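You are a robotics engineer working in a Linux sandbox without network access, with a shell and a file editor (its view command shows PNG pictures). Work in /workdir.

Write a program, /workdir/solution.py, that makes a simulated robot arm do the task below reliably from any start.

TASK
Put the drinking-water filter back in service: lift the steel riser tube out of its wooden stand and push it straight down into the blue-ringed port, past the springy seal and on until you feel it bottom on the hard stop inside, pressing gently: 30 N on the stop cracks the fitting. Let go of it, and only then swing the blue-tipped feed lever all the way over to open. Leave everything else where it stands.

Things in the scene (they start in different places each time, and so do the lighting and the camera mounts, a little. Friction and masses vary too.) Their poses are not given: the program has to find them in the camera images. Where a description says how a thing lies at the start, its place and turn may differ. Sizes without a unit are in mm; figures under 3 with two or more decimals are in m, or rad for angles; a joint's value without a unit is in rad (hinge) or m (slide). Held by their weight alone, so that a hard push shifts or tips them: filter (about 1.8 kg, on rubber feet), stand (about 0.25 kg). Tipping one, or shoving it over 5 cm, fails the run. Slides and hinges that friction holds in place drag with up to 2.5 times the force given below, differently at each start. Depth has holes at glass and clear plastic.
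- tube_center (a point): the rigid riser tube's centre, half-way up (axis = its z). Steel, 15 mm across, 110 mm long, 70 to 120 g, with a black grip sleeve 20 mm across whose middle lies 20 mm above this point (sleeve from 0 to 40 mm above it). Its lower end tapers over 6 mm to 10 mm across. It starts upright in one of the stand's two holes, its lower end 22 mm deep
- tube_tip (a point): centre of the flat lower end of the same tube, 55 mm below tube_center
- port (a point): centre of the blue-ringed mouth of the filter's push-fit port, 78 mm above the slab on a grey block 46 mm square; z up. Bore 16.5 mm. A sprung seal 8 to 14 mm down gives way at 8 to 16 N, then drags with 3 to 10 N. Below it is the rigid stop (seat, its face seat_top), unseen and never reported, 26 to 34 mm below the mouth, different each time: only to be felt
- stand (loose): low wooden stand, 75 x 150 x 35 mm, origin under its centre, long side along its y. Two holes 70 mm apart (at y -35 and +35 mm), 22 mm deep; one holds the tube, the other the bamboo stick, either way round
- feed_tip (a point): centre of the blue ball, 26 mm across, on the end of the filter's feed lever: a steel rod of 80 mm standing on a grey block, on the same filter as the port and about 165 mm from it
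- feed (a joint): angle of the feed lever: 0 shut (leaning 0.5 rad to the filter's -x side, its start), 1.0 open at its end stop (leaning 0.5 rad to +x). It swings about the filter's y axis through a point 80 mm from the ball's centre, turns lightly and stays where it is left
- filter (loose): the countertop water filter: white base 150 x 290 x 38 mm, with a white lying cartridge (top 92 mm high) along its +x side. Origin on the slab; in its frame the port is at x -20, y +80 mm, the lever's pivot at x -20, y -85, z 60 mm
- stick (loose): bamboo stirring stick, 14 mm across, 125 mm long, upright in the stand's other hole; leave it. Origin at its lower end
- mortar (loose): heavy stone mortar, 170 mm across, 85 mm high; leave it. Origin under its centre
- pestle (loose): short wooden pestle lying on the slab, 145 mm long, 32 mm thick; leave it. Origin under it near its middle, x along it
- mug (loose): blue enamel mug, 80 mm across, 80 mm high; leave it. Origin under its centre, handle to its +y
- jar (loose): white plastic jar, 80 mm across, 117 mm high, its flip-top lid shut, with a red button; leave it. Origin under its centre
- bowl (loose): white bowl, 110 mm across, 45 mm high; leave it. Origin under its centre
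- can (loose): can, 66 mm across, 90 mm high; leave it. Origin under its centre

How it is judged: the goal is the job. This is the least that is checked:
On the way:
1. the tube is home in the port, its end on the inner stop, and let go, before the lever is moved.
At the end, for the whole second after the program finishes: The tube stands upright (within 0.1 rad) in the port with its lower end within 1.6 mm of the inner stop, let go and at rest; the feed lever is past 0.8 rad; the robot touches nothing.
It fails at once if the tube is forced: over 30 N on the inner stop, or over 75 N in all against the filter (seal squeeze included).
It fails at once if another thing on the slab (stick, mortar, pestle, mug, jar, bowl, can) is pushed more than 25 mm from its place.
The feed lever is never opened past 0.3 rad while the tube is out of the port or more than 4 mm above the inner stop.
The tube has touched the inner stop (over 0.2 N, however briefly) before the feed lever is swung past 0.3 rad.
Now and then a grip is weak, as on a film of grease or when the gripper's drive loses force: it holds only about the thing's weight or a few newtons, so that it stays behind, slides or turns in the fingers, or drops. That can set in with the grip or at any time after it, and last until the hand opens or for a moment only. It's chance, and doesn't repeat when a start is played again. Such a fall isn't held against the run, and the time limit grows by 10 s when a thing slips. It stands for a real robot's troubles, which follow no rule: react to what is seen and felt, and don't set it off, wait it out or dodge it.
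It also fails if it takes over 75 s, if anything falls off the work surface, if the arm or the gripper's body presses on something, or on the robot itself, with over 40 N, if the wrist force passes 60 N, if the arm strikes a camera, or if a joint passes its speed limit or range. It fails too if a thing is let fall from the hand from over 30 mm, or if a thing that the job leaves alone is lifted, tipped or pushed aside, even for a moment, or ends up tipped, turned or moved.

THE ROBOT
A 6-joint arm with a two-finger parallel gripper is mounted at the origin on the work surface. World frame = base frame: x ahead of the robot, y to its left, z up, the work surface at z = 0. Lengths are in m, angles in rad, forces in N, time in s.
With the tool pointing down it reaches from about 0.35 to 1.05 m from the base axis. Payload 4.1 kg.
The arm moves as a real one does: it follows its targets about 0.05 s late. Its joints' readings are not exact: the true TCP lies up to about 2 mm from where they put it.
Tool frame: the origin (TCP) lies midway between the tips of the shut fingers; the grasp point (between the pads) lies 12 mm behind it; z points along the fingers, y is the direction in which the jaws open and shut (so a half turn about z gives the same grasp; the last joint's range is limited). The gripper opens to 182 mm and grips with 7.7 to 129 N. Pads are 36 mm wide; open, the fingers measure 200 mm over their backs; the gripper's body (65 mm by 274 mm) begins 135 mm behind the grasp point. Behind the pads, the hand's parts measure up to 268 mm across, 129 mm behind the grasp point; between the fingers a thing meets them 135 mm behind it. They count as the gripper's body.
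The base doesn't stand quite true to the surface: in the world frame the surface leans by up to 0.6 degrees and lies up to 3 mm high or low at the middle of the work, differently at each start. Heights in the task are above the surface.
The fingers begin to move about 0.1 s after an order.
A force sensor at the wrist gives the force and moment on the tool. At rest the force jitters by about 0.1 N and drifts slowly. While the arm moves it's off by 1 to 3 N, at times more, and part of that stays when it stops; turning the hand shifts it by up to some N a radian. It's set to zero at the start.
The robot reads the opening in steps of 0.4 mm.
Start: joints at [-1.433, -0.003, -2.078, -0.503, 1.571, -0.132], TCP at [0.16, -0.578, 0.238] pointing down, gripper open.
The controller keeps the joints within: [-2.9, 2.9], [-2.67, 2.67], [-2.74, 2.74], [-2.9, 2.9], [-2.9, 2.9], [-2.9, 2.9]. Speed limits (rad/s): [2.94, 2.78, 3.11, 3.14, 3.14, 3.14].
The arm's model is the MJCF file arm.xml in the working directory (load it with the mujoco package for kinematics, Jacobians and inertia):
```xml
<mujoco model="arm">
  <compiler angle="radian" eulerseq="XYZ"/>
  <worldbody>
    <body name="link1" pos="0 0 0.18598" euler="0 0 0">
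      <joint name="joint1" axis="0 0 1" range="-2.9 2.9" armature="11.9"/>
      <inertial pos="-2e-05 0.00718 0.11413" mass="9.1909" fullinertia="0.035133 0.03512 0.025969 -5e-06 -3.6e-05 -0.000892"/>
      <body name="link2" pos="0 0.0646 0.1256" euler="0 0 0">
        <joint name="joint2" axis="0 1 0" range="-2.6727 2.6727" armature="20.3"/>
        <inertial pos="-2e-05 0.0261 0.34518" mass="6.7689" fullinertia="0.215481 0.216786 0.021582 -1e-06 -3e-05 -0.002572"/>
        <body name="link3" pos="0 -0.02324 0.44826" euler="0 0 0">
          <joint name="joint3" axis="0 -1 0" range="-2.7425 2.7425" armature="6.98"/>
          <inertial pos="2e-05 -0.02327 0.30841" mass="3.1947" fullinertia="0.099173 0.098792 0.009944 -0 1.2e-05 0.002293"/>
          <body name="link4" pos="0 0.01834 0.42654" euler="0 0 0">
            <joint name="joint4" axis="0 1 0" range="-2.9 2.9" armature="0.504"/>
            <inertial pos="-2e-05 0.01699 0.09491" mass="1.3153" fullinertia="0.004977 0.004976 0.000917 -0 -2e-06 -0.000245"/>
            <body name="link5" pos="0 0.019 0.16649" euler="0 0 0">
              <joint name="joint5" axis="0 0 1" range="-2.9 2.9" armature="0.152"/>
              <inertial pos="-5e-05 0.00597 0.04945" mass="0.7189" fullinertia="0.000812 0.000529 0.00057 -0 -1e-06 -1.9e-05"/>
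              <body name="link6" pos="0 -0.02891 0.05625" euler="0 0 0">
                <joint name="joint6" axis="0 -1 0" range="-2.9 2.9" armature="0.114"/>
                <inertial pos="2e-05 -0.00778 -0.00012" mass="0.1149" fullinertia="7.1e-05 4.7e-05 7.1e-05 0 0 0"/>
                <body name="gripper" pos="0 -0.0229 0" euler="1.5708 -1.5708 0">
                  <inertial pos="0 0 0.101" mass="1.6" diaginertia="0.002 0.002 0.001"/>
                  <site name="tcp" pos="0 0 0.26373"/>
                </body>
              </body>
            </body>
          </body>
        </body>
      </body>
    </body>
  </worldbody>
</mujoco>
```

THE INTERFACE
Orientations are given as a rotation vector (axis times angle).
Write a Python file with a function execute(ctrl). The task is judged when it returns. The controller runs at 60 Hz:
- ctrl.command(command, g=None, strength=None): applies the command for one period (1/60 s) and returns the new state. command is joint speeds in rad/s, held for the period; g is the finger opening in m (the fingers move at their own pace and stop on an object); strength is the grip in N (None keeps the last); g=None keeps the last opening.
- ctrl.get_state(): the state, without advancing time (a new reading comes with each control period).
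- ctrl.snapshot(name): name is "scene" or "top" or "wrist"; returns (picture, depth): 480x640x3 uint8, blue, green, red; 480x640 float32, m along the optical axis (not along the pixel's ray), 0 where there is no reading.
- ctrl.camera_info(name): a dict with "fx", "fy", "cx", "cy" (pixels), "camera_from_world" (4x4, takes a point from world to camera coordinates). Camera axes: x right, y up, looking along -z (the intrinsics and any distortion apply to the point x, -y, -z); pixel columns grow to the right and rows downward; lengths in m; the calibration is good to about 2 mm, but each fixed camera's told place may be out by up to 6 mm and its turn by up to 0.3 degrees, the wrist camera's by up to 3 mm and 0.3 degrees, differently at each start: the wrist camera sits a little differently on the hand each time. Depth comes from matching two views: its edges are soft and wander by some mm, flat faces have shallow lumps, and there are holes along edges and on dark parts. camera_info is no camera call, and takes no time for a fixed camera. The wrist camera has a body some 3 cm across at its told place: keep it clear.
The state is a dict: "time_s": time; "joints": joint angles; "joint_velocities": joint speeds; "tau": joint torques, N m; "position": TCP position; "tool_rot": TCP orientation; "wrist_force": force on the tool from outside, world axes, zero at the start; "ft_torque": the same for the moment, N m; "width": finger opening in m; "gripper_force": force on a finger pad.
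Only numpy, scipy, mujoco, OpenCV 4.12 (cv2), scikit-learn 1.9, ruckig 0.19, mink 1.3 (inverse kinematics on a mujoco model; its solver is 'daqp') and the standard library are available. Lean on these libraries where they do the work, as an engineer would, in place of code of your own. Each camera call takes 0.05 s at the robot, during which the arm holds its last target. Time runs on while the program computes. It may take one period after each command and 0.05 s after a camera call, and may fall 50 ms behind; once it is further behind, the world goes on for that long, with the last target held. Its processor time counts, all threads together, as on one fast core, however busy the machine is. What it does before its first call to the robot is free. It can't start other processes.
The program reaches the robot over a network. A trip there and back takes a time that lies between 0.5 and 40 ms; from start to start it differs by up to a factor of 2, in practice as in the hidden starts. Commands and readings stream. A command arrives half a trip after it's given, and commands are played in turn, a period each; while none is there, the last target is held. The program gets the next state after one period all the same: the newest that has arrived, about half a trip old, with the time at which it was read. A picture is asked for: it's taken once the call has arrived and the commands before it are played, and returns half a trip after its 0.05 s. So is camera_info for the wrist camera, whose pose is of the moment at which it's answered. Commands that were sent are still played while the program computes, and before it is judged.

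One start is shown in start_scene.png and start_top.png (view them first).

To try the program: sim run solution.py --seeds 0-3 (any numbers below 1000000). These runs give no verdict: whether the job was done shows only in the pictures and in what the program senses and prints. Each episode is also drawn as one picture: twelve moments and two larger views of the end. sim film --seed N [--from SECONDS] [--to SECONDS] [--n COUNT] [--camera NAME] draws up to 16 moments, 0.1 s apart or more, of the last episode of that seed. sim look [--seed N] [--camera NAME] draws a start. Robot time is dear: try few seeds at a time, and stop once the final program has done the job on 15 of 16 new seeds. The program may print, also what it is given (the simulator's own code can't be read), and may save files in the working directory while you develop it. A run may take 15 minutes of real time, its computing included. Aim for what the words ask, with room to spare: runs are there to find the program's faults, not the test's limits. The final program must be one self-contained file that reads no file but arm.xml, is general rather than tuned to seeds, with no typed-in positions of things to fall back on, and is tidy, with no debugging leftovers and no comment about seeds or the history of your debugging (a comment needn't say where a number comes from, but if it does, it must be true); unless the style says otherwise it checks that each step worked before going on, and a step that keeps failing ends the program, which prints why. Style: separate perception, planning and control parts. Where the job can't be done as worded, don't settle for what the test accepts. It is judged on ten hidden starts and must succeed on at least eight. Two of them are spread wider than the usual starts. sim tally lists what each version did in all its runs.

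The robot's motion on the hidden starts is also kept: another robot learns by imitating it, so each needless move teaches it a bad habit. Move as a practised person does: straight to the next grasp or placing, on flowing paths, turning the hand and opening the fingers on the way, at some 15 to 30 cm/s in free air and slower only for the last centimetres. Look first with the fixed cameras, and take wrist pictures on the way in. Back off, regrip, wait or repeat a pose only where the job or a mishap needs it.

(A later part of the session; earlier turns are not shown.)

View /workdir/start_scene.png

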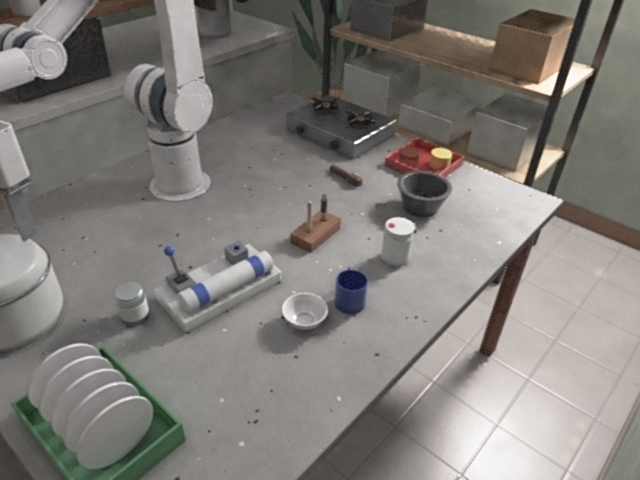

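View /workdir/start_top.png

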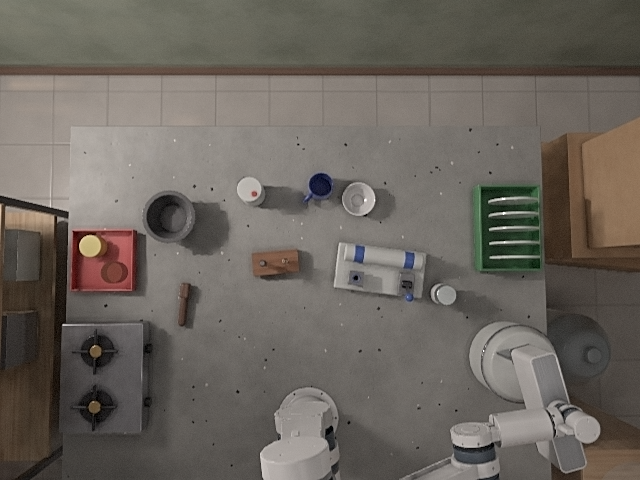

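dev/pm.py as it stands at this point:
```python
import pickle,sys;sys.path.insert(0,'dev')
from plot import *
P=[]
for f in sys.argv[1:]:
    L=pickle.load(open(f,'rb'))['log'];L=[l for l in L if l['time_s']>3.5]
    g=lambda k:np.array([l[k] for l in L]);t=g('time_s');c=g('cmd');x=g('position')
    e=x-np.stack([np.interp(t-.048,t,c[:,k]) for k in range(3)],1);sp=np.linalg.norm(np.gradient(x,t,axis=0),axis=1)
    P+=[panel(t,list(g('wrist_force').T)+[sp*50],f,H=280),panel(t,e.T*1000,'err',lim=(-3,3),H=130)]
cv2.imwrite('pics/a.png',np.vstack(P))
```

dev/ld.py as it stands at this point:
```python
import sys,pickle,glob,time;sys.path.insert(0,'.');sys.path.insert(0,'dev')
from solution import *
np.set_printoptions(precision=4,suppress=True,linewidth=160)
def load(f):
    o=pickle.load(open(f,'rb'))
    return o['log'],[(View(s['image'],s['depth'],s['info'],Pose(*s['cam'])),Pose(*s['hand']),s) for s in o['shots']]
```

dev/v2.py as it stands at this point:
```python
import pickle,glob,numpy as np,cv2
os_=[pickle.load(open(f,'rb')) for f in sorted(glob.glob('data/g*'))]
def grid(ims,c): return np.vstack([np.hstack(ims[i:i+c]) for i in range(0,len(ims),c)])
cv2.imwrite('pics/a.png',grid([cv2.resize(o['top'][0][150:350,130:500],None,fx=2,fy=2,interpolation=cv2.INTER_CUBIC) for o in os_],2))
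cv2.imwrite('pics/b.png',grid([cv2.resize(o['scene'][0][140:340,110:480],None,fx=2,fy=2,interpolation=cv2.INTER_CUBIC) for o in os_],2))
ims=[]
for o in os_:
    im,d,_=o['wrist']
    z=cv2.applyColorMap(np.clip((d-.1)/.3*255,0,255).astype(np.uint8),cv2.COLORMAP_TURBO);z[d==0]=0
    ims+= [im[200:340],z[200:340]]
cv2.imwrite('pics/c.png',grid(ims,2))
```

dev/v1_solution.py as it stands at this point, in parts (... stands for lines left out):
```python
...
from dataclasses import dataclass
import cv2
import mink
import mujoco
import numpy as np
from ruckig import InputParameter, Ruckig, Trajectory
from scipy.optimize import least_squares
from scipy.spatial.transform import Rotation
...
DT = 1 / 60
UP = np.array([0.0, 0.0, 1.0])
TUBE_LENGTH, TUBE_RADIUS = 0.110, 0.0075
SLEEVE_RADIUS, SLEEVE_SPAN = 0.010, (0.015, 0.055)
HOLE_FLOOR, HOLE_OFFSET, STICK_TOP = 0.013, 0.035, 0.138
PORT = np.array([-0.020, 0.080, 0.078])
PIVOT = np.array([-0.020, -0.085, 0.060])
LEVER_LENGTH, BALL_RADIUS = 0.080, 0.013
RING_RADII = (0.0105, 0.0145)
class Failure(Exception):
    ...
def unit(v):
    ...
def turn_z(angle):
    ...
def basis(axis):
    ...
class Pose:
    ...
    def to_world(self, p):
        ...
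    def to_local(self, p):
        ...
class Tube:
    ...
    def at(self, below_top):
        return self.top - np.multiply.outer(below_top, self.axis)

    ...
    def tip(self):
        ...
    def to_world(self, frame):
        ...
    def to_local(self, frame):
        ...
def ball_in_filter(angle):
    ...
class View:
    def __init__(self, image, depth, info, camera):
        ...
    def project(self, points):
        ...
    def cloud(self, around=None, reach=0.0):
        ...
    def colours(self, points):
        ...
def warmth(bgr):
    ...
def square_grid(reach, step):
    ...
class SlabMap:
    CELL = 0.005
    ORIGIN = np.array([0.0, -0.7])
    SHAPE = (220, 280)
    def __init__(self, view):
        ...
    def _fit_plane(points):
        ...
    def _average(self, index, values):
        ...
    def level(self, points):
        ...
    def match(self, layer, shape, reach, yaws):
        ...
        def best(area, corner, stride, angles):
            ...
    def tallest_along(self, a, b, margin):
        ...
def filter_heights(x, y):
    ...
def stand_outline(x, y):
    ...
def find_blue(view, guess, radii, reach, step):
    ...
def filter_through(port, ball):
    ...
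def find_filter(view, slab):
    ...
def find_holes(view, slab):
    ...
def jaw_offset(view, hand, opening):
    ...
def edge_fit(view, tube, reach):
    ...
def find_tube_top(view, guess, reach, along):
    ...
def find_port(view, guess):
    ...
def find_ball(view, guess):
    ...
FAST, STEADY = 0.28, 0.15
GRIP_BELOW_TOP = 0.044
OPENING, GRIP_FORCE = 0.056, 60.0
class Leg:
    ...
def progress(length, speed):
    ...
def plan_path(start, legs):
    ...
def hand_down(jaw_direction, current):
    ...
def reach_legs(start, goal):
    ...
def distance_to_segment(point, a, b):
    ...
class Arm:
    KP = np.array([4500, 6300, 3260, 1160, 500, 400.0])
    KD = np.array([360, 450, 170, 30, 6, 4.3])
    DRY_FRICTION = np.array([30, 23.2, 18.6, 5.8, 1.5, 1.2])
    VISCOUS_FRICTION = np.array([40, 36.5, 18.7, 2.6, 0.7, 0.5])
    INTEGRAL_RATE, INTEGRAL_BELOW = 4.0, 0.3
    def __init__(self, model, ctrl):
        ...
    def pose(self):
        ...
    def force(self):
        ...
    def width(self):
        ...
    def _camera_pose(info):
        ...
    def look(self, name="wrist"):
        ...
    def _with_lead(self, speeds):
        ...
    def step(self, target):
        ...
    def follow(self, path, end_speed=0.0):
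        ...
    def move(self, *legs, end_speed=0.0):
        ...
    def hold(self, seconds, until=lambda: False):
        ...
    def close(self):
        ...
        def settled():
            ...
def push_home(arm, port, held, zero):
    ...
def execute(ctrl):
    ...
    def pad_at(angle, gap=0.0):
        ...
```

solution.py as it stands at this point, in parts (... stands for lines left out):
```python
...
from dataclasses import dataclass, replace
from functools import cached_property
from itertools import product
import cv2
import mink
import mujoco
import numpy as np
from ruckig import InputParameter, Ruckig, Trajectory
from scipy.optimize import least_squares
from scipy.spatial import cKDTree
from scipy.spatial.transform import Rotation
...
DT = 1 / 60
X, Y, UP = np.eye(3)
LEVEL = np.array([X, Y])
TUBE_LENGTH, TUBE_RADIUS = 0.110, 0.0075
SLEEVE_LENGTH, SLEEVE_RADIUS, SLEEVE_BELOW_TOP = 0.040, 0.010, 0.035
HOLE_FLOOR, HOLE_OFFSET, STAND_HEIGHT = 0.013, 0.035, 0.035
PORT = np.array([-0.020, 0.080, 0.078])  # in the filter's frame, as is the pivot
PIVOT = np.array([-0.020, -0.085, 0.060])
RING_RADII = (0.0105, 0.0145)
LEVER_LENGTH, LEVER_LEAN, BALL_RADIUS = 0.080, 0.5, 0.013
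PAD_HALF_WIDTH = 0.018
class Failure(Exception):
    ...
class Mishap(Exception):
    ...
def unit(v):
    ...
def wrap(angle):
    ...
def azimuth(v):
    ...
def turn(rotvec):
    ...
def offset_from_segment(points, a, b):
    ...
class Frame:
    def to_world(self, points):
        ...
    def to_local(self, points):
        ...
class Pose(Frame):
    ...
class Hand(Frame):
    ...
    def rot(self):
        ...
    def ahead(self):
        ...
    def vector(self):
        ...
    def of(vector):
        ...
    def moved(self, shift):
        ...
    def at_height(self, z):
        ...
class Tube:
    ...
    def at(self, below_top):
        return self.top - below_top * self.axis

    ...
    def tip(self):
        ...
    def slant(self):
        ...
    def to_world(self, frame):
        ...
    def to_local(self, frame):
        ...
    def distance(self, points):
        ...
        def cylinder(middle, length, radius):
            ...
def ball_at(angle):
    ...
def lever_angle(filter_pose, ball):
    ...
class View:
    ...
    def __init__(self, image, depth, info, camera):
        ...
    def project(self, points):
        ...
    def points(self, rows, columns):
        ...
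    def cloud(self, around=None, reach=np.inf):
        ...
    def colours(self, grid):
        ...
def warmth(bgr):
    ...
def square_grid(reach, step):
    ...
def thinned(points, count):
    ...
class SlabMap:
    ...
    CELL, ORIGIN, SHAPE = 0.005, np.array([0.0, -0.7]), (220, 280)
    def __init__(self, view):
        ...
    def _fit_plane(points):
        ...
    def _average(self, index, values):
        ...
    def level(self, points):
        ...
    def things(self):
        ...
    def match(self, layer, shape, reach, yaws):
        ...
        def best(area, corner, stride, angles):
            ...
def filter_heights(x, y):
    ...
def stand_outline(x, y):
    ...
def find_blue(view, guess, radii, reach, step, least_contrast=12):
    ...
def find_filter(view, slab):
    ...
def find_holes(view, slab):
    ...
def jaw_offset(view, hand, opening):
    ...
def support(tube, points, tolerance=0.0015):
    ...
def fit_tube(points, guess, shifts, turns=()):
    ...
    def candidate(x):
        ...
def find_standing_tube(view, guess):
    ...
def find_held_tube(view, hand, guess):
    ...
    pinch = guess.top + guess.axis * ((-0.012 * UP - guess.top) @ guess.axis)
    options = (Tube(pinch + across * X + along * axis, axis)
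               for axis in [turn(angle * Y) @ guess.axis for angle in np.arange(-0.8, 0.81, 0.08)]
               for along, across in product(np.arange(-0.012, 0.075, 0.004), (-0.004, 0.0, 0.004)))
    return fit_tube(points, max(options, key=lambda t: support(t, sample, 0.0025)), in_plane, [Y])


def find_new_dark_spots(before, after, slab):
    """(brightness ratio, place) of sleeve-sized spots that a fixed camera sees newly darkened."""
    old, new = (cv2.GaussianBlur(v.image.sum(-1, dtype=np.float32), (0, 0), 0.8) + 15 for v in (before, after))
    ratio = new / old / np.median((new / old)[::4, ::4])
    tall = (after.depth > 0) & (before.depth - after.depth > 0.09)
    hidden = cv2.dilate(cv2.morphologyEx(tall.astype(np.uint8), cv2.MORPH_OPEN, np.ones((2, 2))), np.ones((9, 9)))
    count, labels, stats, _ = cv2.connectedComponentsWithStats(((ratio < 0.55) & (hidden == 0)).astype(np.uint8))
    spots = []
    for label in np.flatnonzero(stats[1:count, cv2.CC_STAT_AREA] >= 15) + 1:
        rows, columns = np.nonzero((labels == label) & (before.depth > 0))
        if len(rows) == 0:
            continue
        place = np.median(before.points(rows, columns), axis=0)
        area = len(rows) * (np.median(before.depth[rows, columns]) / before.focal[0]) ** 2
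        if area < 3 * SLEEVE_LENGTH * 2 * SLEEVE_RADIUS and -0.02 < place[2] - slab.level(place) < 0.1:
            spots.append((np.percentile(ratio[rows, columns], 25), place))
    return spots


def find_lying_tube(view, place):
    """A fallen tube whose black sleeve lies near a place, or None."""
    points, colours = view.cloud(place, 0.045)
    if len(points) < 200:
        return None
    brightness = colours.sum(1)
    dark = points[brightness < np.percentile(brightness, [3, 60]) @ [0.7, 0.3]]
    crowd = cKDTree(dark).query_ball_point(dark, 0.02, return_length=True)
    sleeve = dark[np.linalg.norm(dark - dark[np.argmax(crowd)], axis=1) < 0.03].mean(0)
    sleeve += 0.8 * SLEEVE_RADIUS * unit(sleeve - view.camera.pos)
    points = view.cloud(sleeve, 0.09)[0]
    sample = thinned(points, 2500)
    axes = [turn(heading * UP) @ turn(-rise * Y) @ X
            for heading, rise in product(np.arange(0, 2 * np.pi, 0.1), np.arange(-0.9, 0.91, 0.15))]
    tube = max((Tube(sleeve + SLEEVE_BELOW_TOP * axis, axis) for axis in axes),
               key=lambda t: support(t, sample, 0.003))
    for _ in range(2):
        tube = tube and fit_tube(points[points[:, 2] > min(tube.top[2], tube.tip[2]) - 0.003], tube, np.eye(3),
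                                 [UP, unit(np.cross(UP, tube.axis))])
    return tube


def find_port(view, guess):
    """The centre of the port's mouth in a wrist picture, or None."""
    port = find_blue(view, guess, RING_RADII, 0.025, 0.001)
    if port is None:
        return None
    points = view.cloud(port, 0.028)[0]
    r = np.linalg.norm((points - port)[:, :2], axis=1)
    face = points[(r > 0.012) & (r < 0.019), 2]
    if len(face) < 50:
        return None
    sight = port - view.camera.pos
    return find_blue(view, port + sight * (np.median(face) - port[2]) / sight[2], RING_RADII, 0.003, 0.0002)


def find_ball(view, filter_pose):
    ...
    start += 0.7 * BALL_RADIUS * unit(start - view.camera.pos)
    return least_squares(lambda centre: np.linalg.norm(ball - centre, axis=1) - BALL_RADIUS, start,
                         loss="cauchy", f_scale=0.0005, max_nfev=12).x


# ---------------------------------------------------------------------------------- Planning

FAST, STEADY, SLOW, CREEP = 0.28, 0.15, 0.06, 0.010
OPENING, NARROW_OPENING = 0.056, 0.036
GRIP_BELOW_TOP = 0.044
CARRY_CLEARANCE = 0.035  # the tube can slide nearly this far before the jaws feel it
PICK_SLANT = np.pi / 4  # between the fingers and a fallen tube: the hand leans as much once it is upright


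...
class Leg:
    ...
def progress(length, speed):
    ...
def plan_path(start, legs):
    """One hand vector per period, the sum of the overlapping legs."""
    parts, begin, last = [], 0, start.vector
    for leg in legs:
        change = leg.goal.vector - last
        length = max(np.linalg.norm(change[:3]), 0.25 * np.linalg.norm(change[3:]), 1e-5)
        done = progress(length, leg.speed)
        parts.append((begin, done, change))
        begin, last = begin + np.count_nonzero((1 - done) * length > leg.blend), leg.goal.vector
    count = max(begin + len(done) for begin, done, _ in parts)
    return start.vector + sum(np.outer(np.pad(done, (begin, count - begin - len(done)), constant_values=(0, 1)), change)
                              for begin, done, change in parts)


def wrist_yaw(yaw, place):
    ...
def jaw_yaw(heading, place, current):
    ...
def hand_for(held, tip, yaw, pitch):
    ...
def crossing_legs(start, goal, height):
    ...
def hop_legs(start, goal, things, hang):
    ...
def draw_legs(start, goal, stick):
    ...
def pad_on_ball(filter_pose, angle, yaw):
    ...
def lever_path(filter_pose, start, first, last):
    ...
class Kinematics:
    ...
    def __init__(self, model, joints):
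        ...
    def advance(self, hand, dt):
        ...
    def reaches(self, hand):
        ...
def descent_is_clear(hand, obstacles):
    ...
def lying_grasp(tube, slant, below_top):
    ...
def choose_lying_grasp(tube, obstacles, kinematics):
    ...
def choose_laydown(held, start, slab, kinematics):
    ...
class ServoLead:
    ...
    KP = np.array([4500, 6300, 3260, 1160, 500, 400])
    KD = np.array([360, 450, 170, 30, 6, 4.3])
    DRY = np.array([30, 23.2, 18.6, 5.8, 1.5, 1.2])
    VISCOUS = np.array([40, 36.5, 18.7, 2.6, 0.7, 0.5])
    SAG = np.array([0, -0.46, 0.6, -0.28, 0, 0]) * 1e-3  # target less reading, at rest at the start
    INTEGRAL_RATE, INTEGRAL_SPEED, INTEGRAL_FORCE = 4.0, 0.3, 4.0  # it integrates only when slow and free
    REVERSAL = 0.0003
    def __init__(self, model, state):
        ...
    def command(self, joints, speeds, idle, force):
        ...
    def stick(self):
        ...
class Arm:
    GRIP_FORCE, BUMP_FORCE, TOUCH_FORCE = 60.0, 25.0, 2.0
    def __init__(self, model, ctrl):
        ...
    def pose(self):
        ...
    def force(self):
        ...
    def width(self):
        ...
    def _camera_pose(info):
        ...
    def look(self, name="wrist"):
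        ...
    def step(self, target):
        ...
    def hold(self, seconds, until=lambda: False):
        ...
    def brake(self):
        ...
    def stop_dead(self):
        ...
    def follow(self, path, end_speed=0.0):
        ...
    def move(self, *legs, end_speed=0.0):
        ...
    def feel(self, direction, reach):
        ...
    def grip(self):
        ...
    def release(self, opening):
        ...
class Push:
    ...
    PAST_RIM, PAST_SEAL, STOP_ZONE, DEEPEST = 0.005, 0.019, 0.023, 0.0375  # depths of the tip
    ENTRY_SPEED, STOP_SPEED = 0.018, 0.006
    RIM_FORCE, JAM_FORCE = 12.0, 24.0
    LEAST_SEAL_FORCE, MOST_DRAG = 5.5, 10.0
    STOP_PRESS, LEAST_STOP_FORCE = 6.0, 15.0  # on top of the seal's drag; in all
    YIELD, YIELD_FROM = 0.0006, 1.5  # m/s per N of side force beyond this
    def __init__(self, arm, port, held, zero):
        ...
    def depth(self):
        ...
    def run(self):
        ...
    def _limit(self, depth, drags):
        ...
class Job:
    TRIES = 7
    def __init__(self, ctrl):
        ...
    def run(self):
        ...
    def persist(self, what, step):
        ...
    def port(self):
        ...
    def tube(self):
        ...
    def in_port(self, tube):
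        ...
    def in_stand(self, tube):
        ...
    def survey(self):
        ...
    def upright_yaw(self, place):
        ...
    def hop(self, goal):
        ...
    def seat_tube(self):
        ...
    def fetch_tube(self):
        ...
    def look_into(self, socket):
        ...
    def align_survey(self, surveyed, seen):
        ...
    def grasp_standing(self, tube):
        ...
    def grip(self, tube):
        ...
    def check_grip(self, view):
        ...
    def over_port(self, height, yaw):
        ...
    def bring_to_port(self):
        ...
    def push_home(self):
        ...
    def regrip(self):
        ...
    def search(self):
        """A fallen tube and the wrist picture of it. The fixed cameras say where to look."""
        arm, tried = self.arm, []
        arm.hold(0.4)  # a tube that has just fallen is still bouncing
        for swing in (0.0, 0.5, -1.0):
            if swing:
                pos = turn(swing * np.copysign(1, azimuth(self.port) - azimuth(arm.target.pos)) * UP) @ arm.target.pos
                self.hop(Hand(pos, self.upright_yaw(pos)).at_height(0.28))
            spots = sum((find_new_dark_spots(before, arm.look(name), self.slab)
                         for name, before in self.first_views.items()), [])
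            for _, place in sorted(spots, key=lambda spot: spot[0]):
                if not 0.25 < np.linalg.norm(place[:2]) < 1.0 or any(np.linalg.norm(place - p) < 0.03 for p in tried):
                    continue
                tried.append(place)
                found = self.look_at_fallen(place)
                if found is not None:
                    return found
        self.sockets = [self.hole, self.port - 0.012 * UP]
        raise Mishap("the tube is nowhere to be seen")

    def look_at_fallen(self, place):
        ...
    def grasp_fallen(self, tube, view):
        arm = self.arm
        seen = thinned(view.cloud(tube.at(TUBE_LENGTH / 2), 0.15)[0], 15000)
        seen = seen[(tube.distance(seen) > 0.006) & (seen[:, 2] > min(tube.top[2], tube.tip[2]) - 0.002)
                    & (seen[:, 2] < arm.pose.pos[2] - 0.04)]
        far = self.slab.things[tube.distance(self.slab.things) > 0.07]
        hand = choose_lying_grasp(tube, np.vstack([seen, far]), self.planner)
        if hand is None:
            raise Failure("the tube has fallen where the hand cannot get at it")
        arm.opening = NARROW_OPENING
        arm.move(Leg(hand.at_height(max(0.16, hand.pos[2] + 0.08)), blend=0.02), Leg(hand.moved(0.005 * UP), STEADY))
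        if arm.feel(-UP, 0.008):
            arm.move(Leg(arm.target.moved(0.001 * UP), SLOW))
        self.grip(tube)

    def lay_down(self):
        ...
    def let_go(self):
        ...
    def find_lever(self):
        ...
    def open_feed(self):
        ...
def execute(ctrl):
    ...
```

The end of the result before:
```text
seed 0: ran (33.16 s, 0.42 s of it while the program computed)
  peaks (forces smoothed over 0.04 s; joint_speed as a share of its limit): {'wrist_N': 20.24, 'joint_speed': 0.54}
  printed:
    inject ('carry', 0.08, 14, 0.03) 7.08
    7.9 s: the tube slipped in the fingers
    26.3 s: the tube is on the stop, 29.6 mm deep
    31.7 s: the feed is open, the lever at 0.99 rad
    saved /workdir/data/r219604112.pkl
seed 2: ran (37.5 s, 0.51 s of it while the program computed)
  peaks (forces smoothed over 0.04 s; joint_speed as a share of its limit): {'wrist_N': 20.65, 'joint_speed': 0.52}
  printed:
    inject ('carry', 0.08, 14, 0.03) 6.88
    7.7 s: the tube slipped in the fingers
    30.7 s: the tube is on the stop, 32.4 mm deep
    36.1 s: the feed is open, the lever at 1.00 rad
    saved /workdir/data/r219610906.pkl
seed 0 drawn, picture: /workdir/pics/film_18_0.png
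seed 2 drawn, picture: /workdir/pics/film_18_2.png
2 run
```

```bash
cd /workdir; sim film --seed 2 --from 7 --to 34 --n 16 --camera scene; cat > dev/sh.py <<'E'
import pickle,sys,numpy as np,cv2
ims=[]
for f in sys.argv[1:]:
    for s in pickle.load(open(f,'rb'))['shots'][4:]:
        im=s['image'][20:330,140:480].copy() if s['name']=='wrist' else s['image'][90:400,130:470].copy()
        cv2.putText(im,f"{f[-8:-4]} {s['name']} {s['state']['time_s']:.1f}",(3,14),0,.5,(0,255,255));ims.append(im)
while len(ims)%5:ims.append(ims[0]*0)
cv2.imwrite('pics/b.png',np.vstack([np.hstack(ims[i:i+5]) for i in range(0,len(ims),5)]))
E
python dev/sh.py data/r2196*.pkl; python dev/pm.py data/r2196*.pkl
```

View /workdir/pics/b.png

View /workdir/pics/a.png

```text
picture: /workdir/pics/part_0_2.png
```

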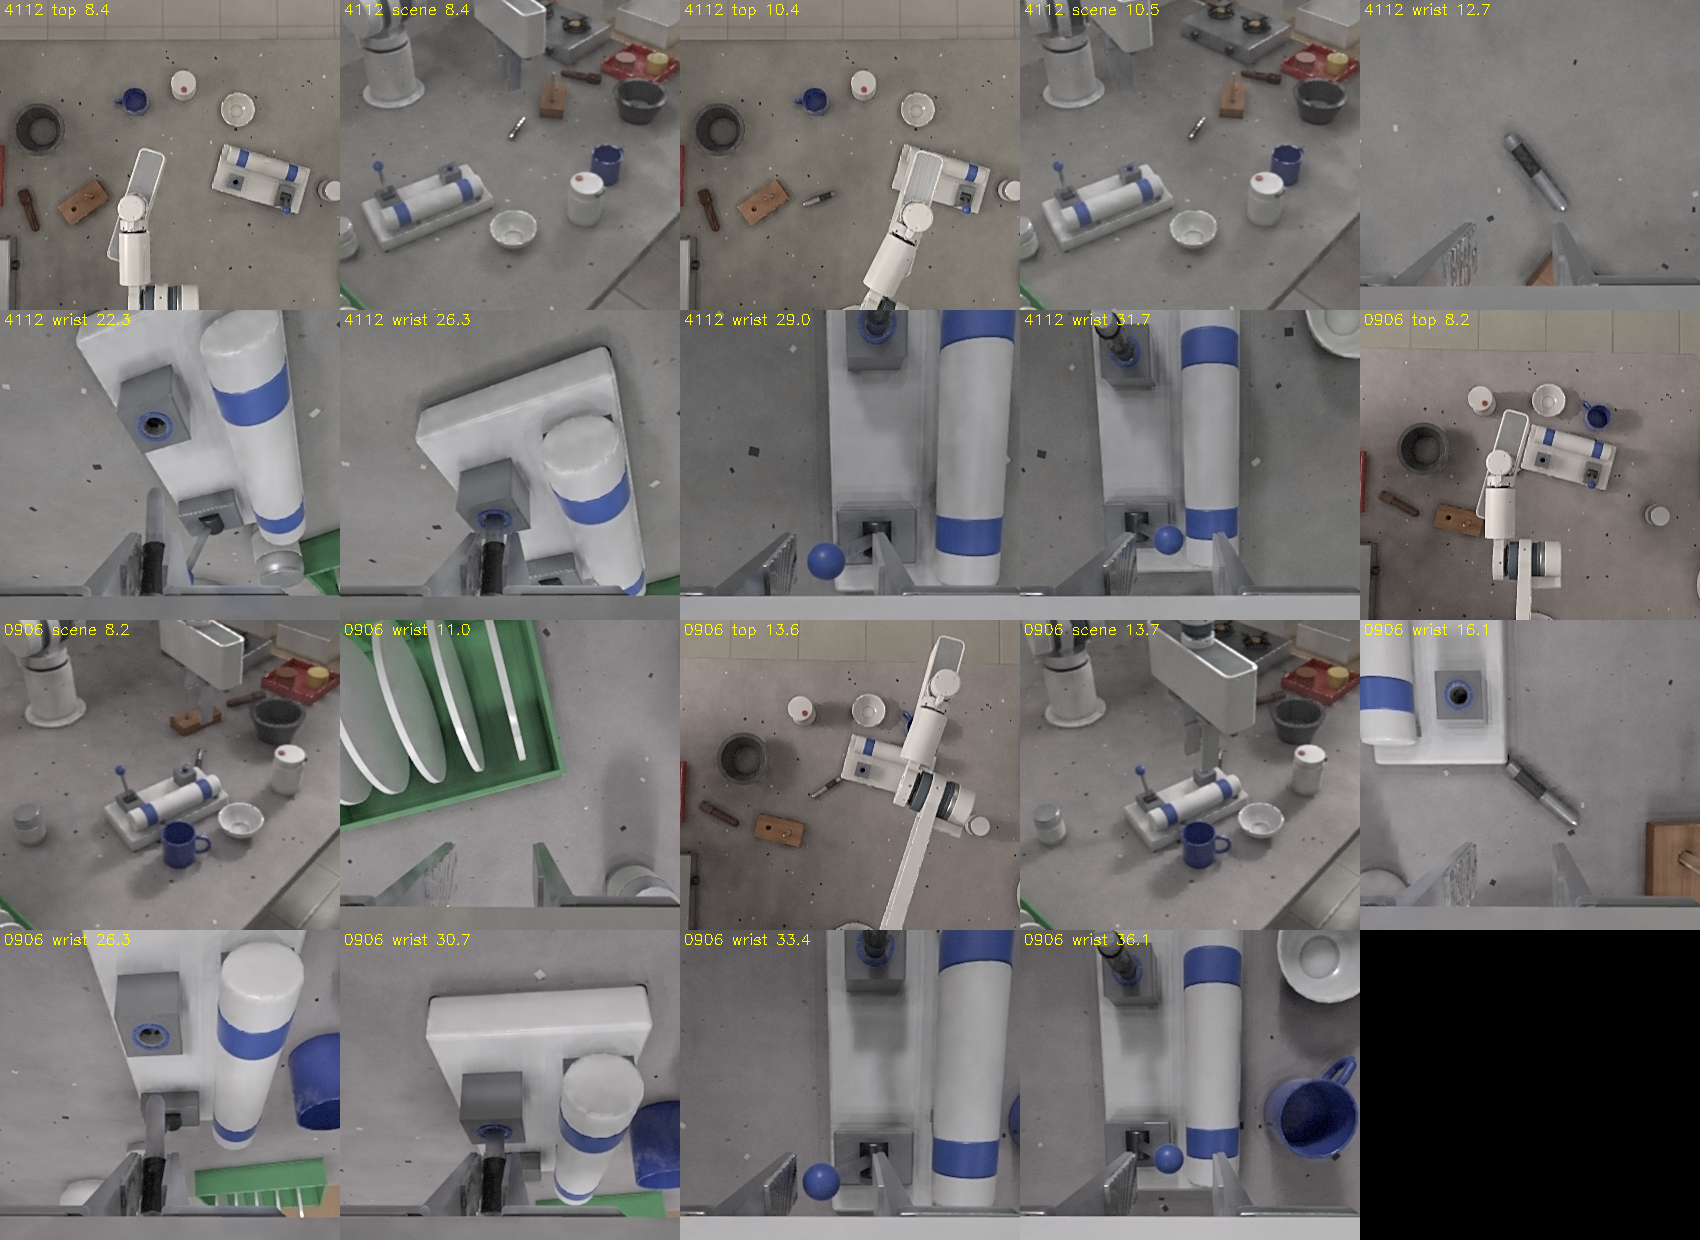

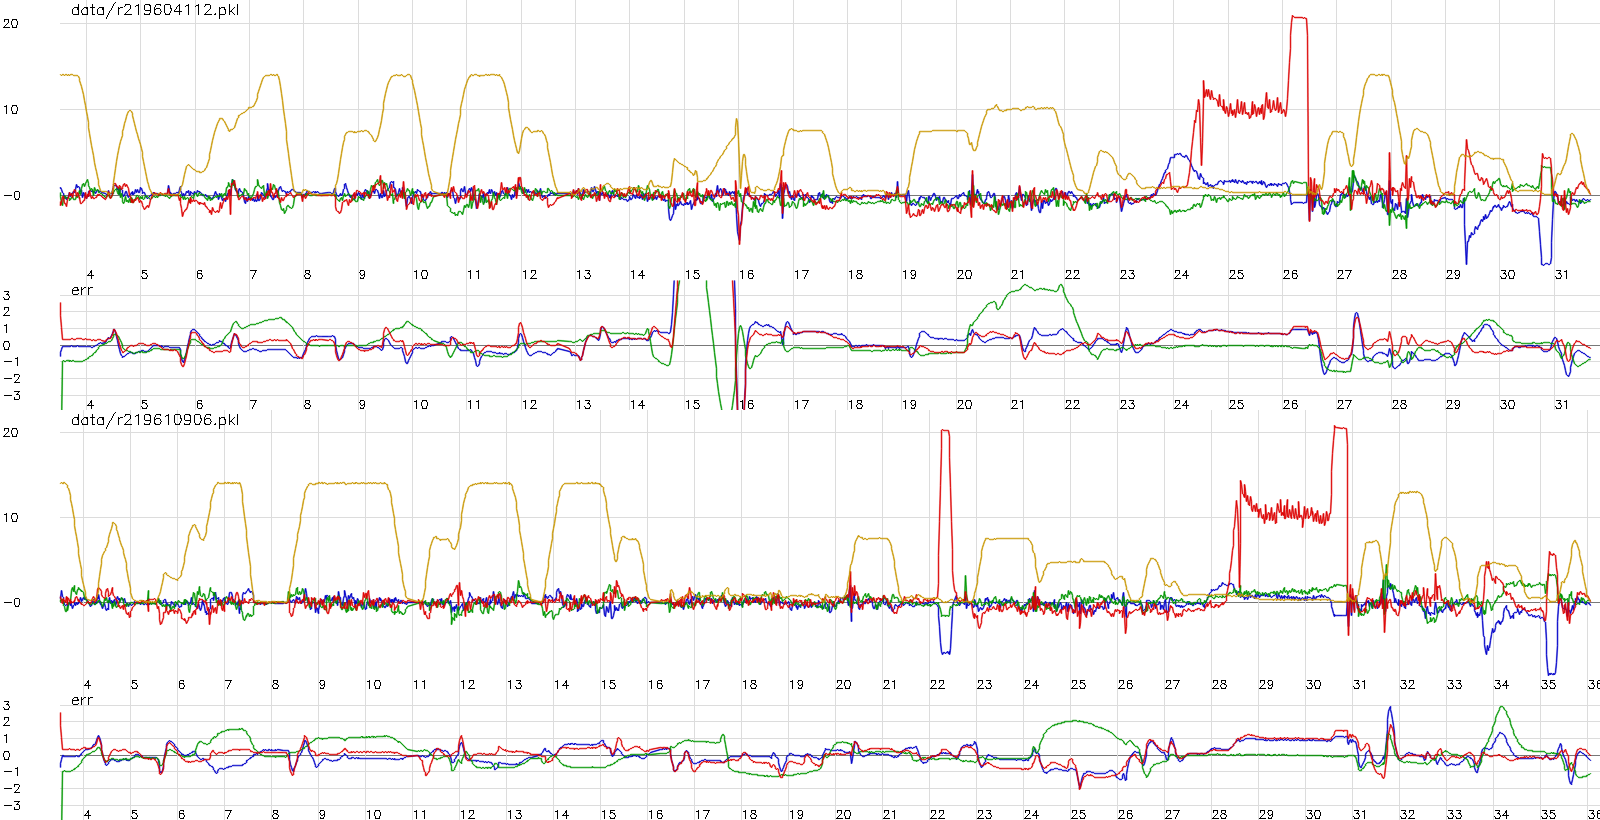

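```bash
cd /workdir; cat > dev/v9.py <<'E'
import sys;sys.path.insert(0,'dev')
from ld import *
L,S=load('data/r219604112.pkl')
for l in L[::12]:
    if 12.5<l['time_s']<19:print(round(l['time_s'],1),l['joints'].round(2),l['cmd'],l['position']-l['cmd'])
rows=[]
for f in ('data/r219604112.pkl','data/r219610906.pkl'):
    L,S=load(f);slab=SlabMap(S[0][0])
    for v,h,s in S[3:]:
        if s['name']=='wrist':continue
        b=S[0 if s['name']=='top' else 1][0];print(s['name'],find_new_dark_spots(b,v,slab))
        old,new=(cv2.GaussianBlur(x.image.sum(-1,dtype=np.float32),(0,0),.8)+15 for x in (b,v))
        dd=np.where((b.depth>0)&(v.depth>0),b.depth-v.depth,0)
        rows.append(np.vstack([np.clip(new/old*128,0,255)[130:330,200:420],np.clip(128+dd*5000,0,255)[130:330,200:420]]).astype(np.uint8))
cv2.imwrite('pics/a.png',cv2.resize(np.vstack([np.hstack(rows[:4]),np.hstack(rows[4:])]),None,fx=2,fy=2,interpolation=cv2.INTER_NEAREST))
E
python dev/v9.py
```

View /workdir/pics/a.png

```text
12.6 [ 0.16 -0.19 -2.37 -0.61  1.57  2.02] [0.4685 0.1553 0.1908] [-0.0005  0.0002  0.0016]
13.0 [ 0.16 -0.19 -2.38 -0.62  1.57  2.02] [0.4685 0.1553 0.19  ] [-0.0006  0.0002 -0.0004]
13.2 [ 0.16 -0.18 -2.37 -0.61  1.56  1.98] [0.4681 0.1545 0.1894] [0.0001 0.0006 0.0001]
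13.4 [ 0.18 -0.18 -2.37 -0.6   1.53  1.84] [0.4669 0.1526 0.1879] [0.0008 0.0012 0.0009]
13.6 [ 0.21 -0.18 -2.37 -0.62  1.49  1.65] [0.4656 0.1504 0.1862] [0.001  0.0013 0.0011]
13.8 [ 0.23 -0.18 -2.4  -0.67  1.44  1.45] [0.4643 0.1482 0.1845] [0.0006 0.0012 0.0006]
14.0 [ 0.25 -0.19 -2.45 -0.74  1.4   1.25] [0.4629 0.146  0.1827] [0.0007 0.0012 0.0009]
14.2 [ 0.26 -0.2  -2.51 -0.85  1.38  1.03] [0.4616 0.1438 0.181 ] [0.0007 0.0012 0.0008]
14.4 [ 0.26 -0.2  -2.58 -0.99  1.38  0.8 ] [0.4603 0.1416 0.1793] [0.0007 0.0011 0.001 ]
14.6 [ 0.24 -0.19 -2.65 -1.15  1.4   0.56] [0.459  0.1393 0.1775] [ 0.0011 -0.0005  0.001 ]
14.8 [ 0.2  -0.16 -2.71 -1.31  1.46  0.31] [0.4576 0.1371 0.1758] [ 0.0015 -0.0001  0.0003]
15.0 [ 0.15 -0.14 -2.72 -1.38  1.54  0.05] [0.4563 0.1349 0.1741] [0.016  0.0055 0.0076]
15.2 [ 0.06 -0.13 -2.72 -1.4   1.67 -0.23] [0.455  0.1327 0.1724] [0.0285 0.0076 0.0131]
15.4 [-0.04 -0.13 -2.72 -1.37  1.82 -0.53] [0.4537 0.1305 0.1706] [0.0351 0.0052 0.0159]
15.6 [-0.16 -0.17 -2.72 -1.26  1.97 -0.86] [0.4523 0.1283 0.1689] [ 0.0322 -0.0004  0.0162]
15.8 [-0.26 -0.23 -2.72 -1.08  2.11 -1.2 ] [0.451  0.1261 0.1672] [ 0.0188 -0.0042  0.0107]
16.0 [-0.33 -0.26 -2.72 -0.91  2.19 -1.52] [0.4497 0.1238 0.1654] [-0.0014 -0.0001 -0.0019]
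16.2 [-0.36 -0.24 -2.59 -0.63  2.22 -1.83] [0.4483 0.1216 0.1637] [ 0.0006 -0.0006  0.0001]
16.4 [-0.36 -0.16 -2.44 -0.37  2.22 -2.1 ] [0.447  0.1194 0.162 ] [ 0.0016 -0.0001  0.0011]
16.6 [-0.33 -0.06 -2.3  -0.18  2.18 -2.33] [0.4459 0.1176 0.1605] [0.0013 0.0005 0.0009]
16.8 [-0.32 -0.   -2.23 -0.1   2.15 -2.42] [0.4455 0.1169 0.1525] [0.0009 0.0002 0.0046]
17.0 [-0.32  0.05 -2.25 -0.17  2.15 -2.43] [0.4455 0.1169 0.125 ] [ 0.0009 -0.0002  0.0081]
17.2 [-0.32  0.11 -2.28 -0.26  2.14 -2.43] [0.4455 0.1169 0.095 ] [ 0.0008 -0.0002  0.008 ]
17.4 [-0.32  0.18 -2.3  -0.35  2.15 -2.43] [0.4455 0.1169 0.065 ] [ 0.0008 -0.0002  0.008 ]
17.6 [-0.32  0.25 -2.32 -0.44  2.14 -2.43] [0.4455 0.1169 0.0358] [ 0.0008 -0.0002  0.0073]
17.8 [-0.32  0.3  -2.33 -0.5   2.15 -2.43] [0.4455 0.1169 0.0228] [ 0.0007 -0.0001  0.0014]
18.0 [-0.32  0.31 -2.33 -0.51  2.15 -2.43] [0.4455 0.1169 0.0213] [ 0.0005 -0.0001  0.0007]
18.2 [-0.32  0.31 -2.34 -0.51  2.14 -2.43] [0.4455 0.1169 0.0193] [-0.     -0.0003  0.0003]
18.4 [-0.32  0.32 -2.34 -0.52  2.14 -2.43] [0.4455 0.1169 0.0173] [-0.     -0.0004  0.0004]
18.6 [-0.32  0.32 -2.34 -0.53  2.14 -2.43] [0.4455 0.1169 0.0153] [-0.     -0.0003  0.0004]
18.8 [-0.32  0.33 -2.34 -0.53  2.14 -2.43] [0.4455 0.1169 0.0146] [-0.0001 -0.0003 -0.0001]
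19.0 [-0.32  0.33 -2.34 -0.53  2.14 -2.43] [0.4455 0.1169 0.0146] [-0.0001 -0.0003 -0.0001]
top []
scene []
top [(np.float32(0.39553586), array([0.4541, 0.1074, 0.0007]))]
scene []
top [(np.float32(0.5042103), array([ 0.5504, -0.5611,  0.0223]))]
scene []
top [(np.float32(0.41209018), array([0.5577, 0.0861, 0.0019]))]
scene []
```

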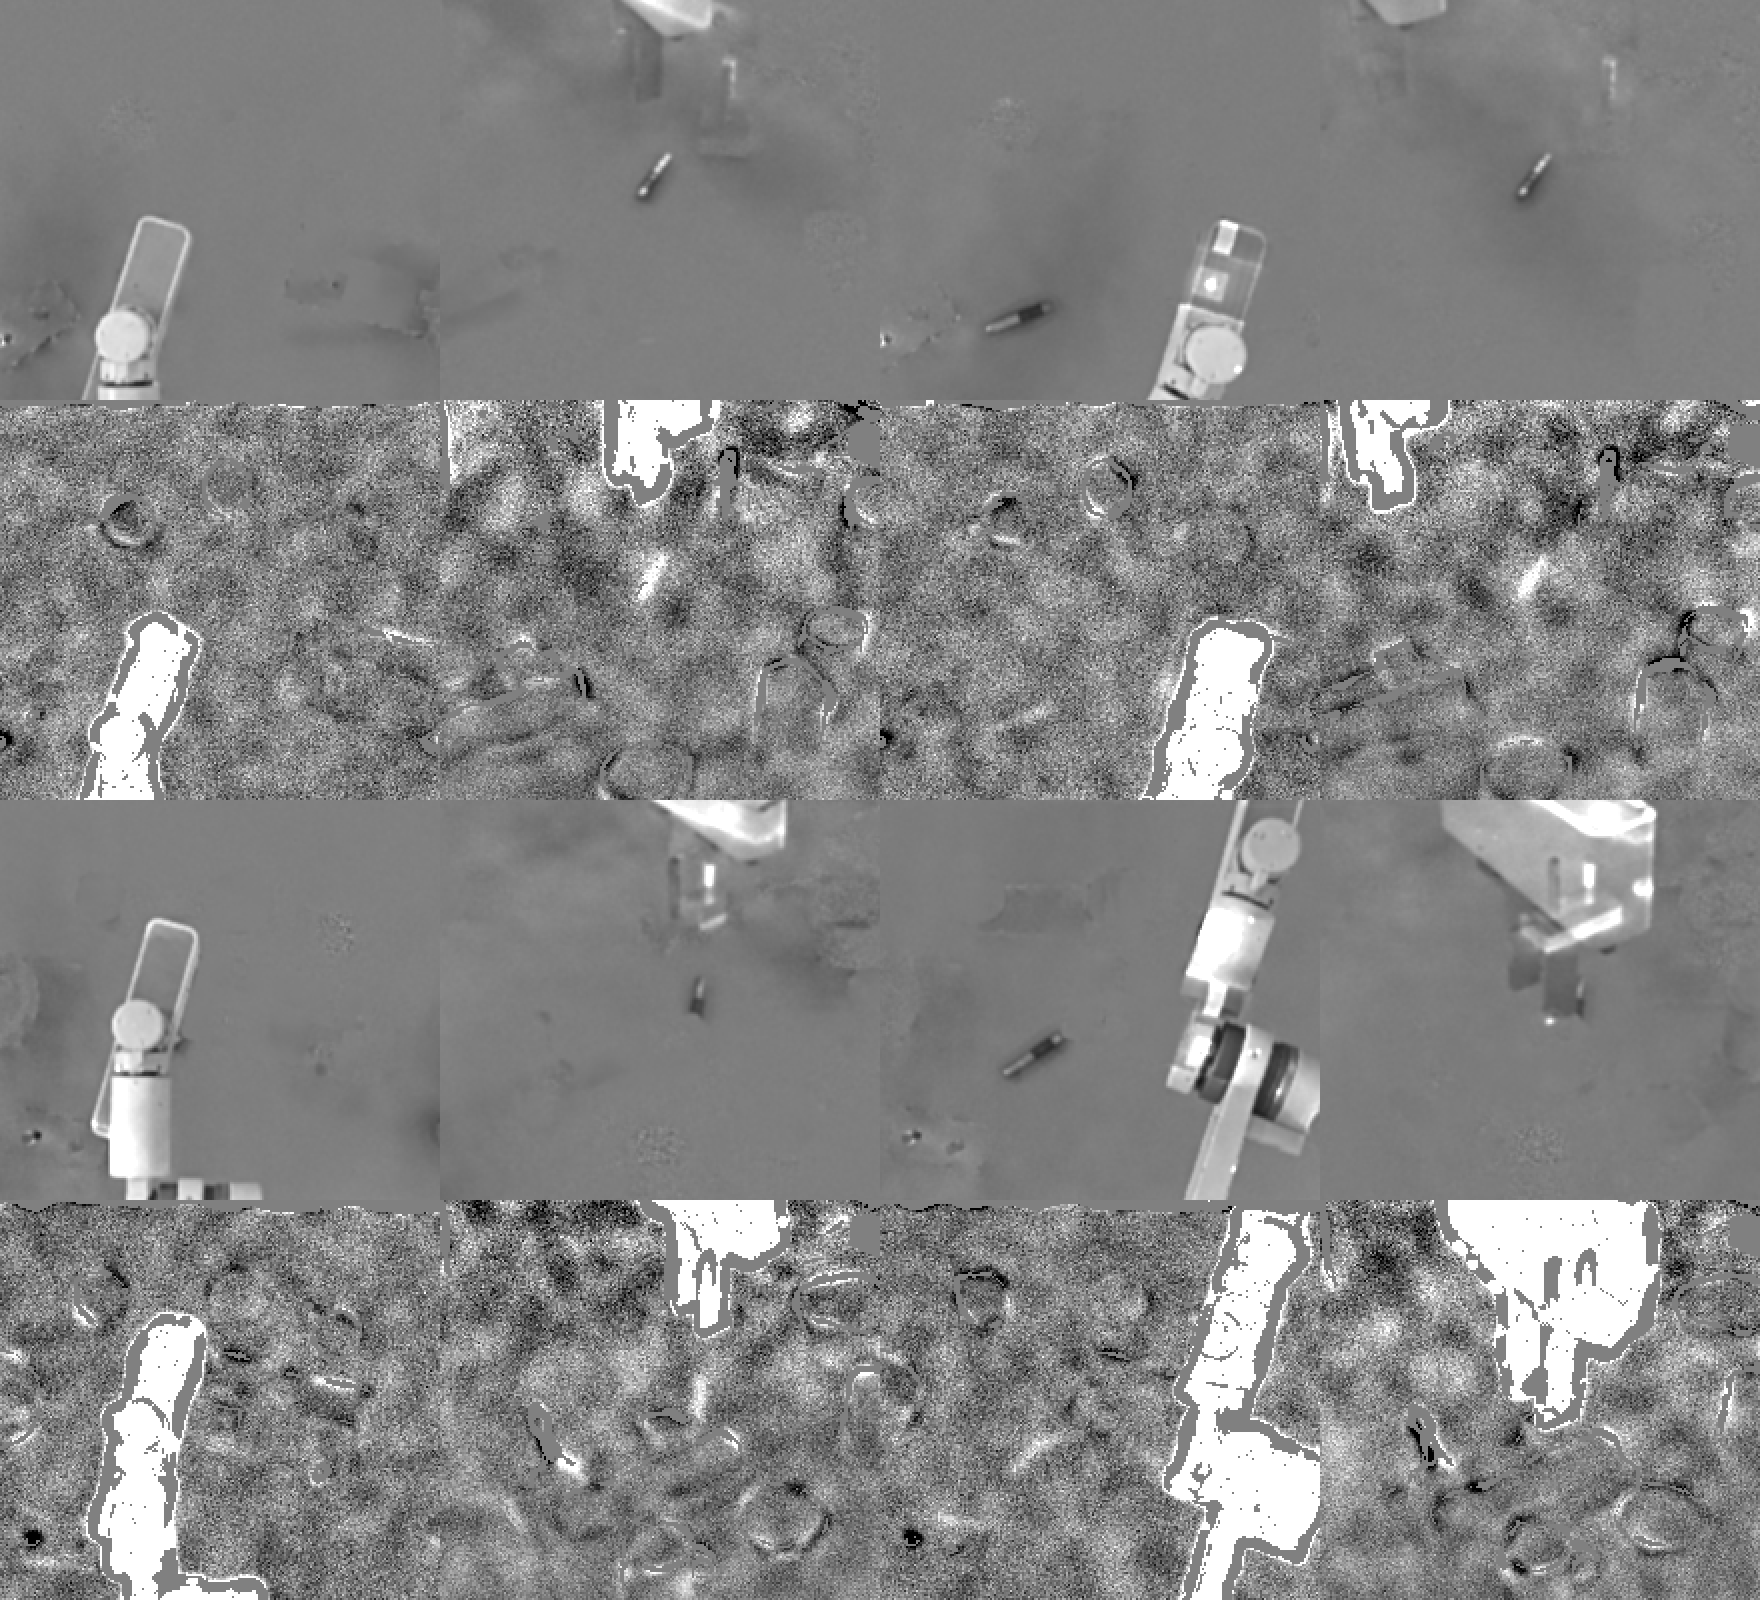

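```bash
cd /workdir; python - <<'E'
s=open('solution.py').read()
a=s.index("def find_new_dark_spots");b=s.index("def find_lying_tube")
s=s[:a]+'''def find_new_dark_spots(before, after, slab):
    """(brightness ratio, place) of each small, raised, dark spot that a fixed camera newly sees."""
    old, new = (cv2.GaussianBlur(v.image.sum(-1, dtype=np.float32), (0, 0), 0.8) + 15 for v in (before, after))
    change = np.minimum(new / old / np.median((new / old)[::4, ::4]), 1)
    ratio = change / cv2.morphologyEx(change, cv2.MORPH_CLOSE, np.ones((13, 13)))
    rise = np.where((before.depth > 0) & (after.depth > 0), before.depth - after.depth, 0)
    robot = cv2.dilate(cv2.morphologyEx(np.uint8(rise > 0.09), cv2.MORPH_OPEN, np.ones((2, 2))), np.ones((9, 9)))
    _, labels, stats, _ = cv2.connectedComponentsWithStats(np.uint8((ratio < 0.72) & (robot == 0) & (before.depth > 0)))
    spots = []
    for label in np.flatnonzero(stats[1:, cv2.CC_STAT_AREA] >= 15) + 1:
        pixels = np.nonzero(labels == label)
        place = np.median(before.points(*pixels), axis=0)
        if np.percentile(rise[pixels], 75) > 0.005 and -0.02 < place[2] - slab.level(place) < 0.1:
            spots.append((np.percentile(ratio[pixels], 25), place))
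    return spots


'''+s[b:]
a=s.index("    for _ in range(2):\n        tube = tube and");b=s.index("def find_port")
s=s[:a]+'''    for _ in range(2):
        upper = points[(points - tube.at((tube.top - points) @ tube.axis))[:, 2] > 0]
        tube = fit_tube(upper, tube, np.eye(3), [UP, unit(np.cross(UP, tube.axis))])
        if tube is None:
            return None
    gap = tube.distance(upper)
    stands_out = np.sum((gap > 0.004) & (gap < 0.010)) < 0.4 * np.sum(np.abs(gap) < 0.002)
    return tube if stands_out and np.ptp(upper[np.abs(gap) < 0.002] @ tube.axis) > 0.7 * TUBE_LENGTH else None


'''+s[b:]
s=s.replace("        return self.top - below_top * self.axis","        return self.top - np.multiply.outer(below_top, self.axis)")
s=s.replace("0.25 * np.linalg.norm(change[3:])","0.19 * np.linalg.norm(change[3:])")
s=s.replace("0.28, 0.15, 0.06, 0.010","0.28, 0.15, 0.06, 0.008")
s=s.replace('''        arm.move(Leg(hand.at_height(max(0.16, hand.pos[2] + 0.08)), blend=0.02), Leg(hand.moved(0.005 * UP), STEADY))
''','''        above = hand.at_height(max(0.16, hand.pos[2] + 0.08))
        arm.move(Leg(replace(above, pitch=0.0), blend=0.15), Leg(above, blend=0.02),
                 Leg(hand.moved(0.005 * UP), STEADY), end_speed=CREEP)
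''')
s=s.replace('''        arm, tried = self.arm, []
''','''        arm, tried, lost_at = self.arm, [], self.arm.pose.pos
''').replace('''                if not 0.25 < np.linalg.norm(place[:2]) < 1.0 or any(np.linalg.norm(place - p) < 0.03 for p in tried):
                    continue
''','''                in_reach = 0.25 < np.linalg.norm(place[:2]) < 1.0 and np.linalg.norm(place - lost_at) < 0.6
                if not in_reach or any(np.linalg.norm(place - other) < 0.03 for other in tried):
                    continue
''')
open('solution.py','w').write(s)
E
cat > dev/v10.py <<'E'
import sys;sys.path.insert(0,'dev')
from ld import *
for f in sys.argv[1:]:
    L,S=load(f);slab=SlabMap(S[0][0]);spots=[];print(f)
    for v,h,s in S[3:]:
        t=time.process_time()
        if s['name']!='wrist':
            sp=find_new_dark_spots(S[0 if s['name']=='top' else 1][0],v,slab);spots+=sp;print(s['name'],sp,round(time.process_time()-t,2))
        elif spots and s['state']['width']>.03 and h.pos[2]>.185:
            for _,p in spots: t=time.process_time();print('  lying',round(s['state']['time_s'],1),p,find_lying_tube(v,p),round(time.process_time()-t,2))
            rng=np.random.default_rng(0);print('  false',[r for r in (find_lying_tube(v,np.r_[h.pos[:2]+.06*h.rot[:2,0]+rng.uniform(-.13,.13,2),.01]) for _ in range(25)) if r])
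E
OMP_NUM_THREADS=1 python dev/v10.py data/r2196*.pkl
```

```text
data/r219604112.pkl
top [(np.float32(0.68744016), array([ 0.5344, -0.5579,  0.0179]))] 0.03
scene [(np.float32(0.6028502), array([0.4371, 0.1245, 0.0004]))] 0.02
top [(np.float32(0.48052666), array([0.4541, 0.1077, 0.0007]))] 0.03
scene [(np.float32(0.62760067), array([0.437 , 0.1244, 0.0002]))] 0.02
  lying 12.7 [ 0.5344 -0.5579  0.0179] None 0.0
  lying 12.7 [0.4371 0.1245 0.0004] Tube(top=array([0.4634, 0.0712, 0.0153]), axis=array([ 0.3693, -0.9293,  0.0084])) 0.15
  lying 12.7 [0.4541 0.1077 0.0007] Tube(top=array([0.4637, 0.071 , 0.015 ]), axis=array([ 0.3701, -0.929 ,  0.0042])) 0.13
  lying 12.7 [0.437  0.1244 0.0002] Tube(top=array([0.4632, 0.0711, 0.0152]), axis=array([ 0.3612, -0.9325,  0.0063])) 0.13
  false []
data/r219610906.pkl
top [] 0.03
scene [(np.float32(0.55918276), array([0.5377, 0.1068, 0.0043]))] 0.02
  lying 11.0 [0.5377 0.1068 0.0043] None 0.0
  false []
top [(np.float32(0.474639), array([0.5544, 0.0883, 0.0027]))] 0.03
scene [] 0.03
  lying 16.1 [0.5377 0.1068 0.0043] Tube(top=array([0.5714, 0.0579, 0.011 ]), axis=array([ 0.5801, -0.8145,  0.0033])) 0.17
  lying 16.1 [0.5544 0.0883 0.0027] Tube(top=array([0.5712, 0.0588, 0.0111]), axis=array([ 0.5846, -0.8113,  0.0064])) 0.17
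  false []
```

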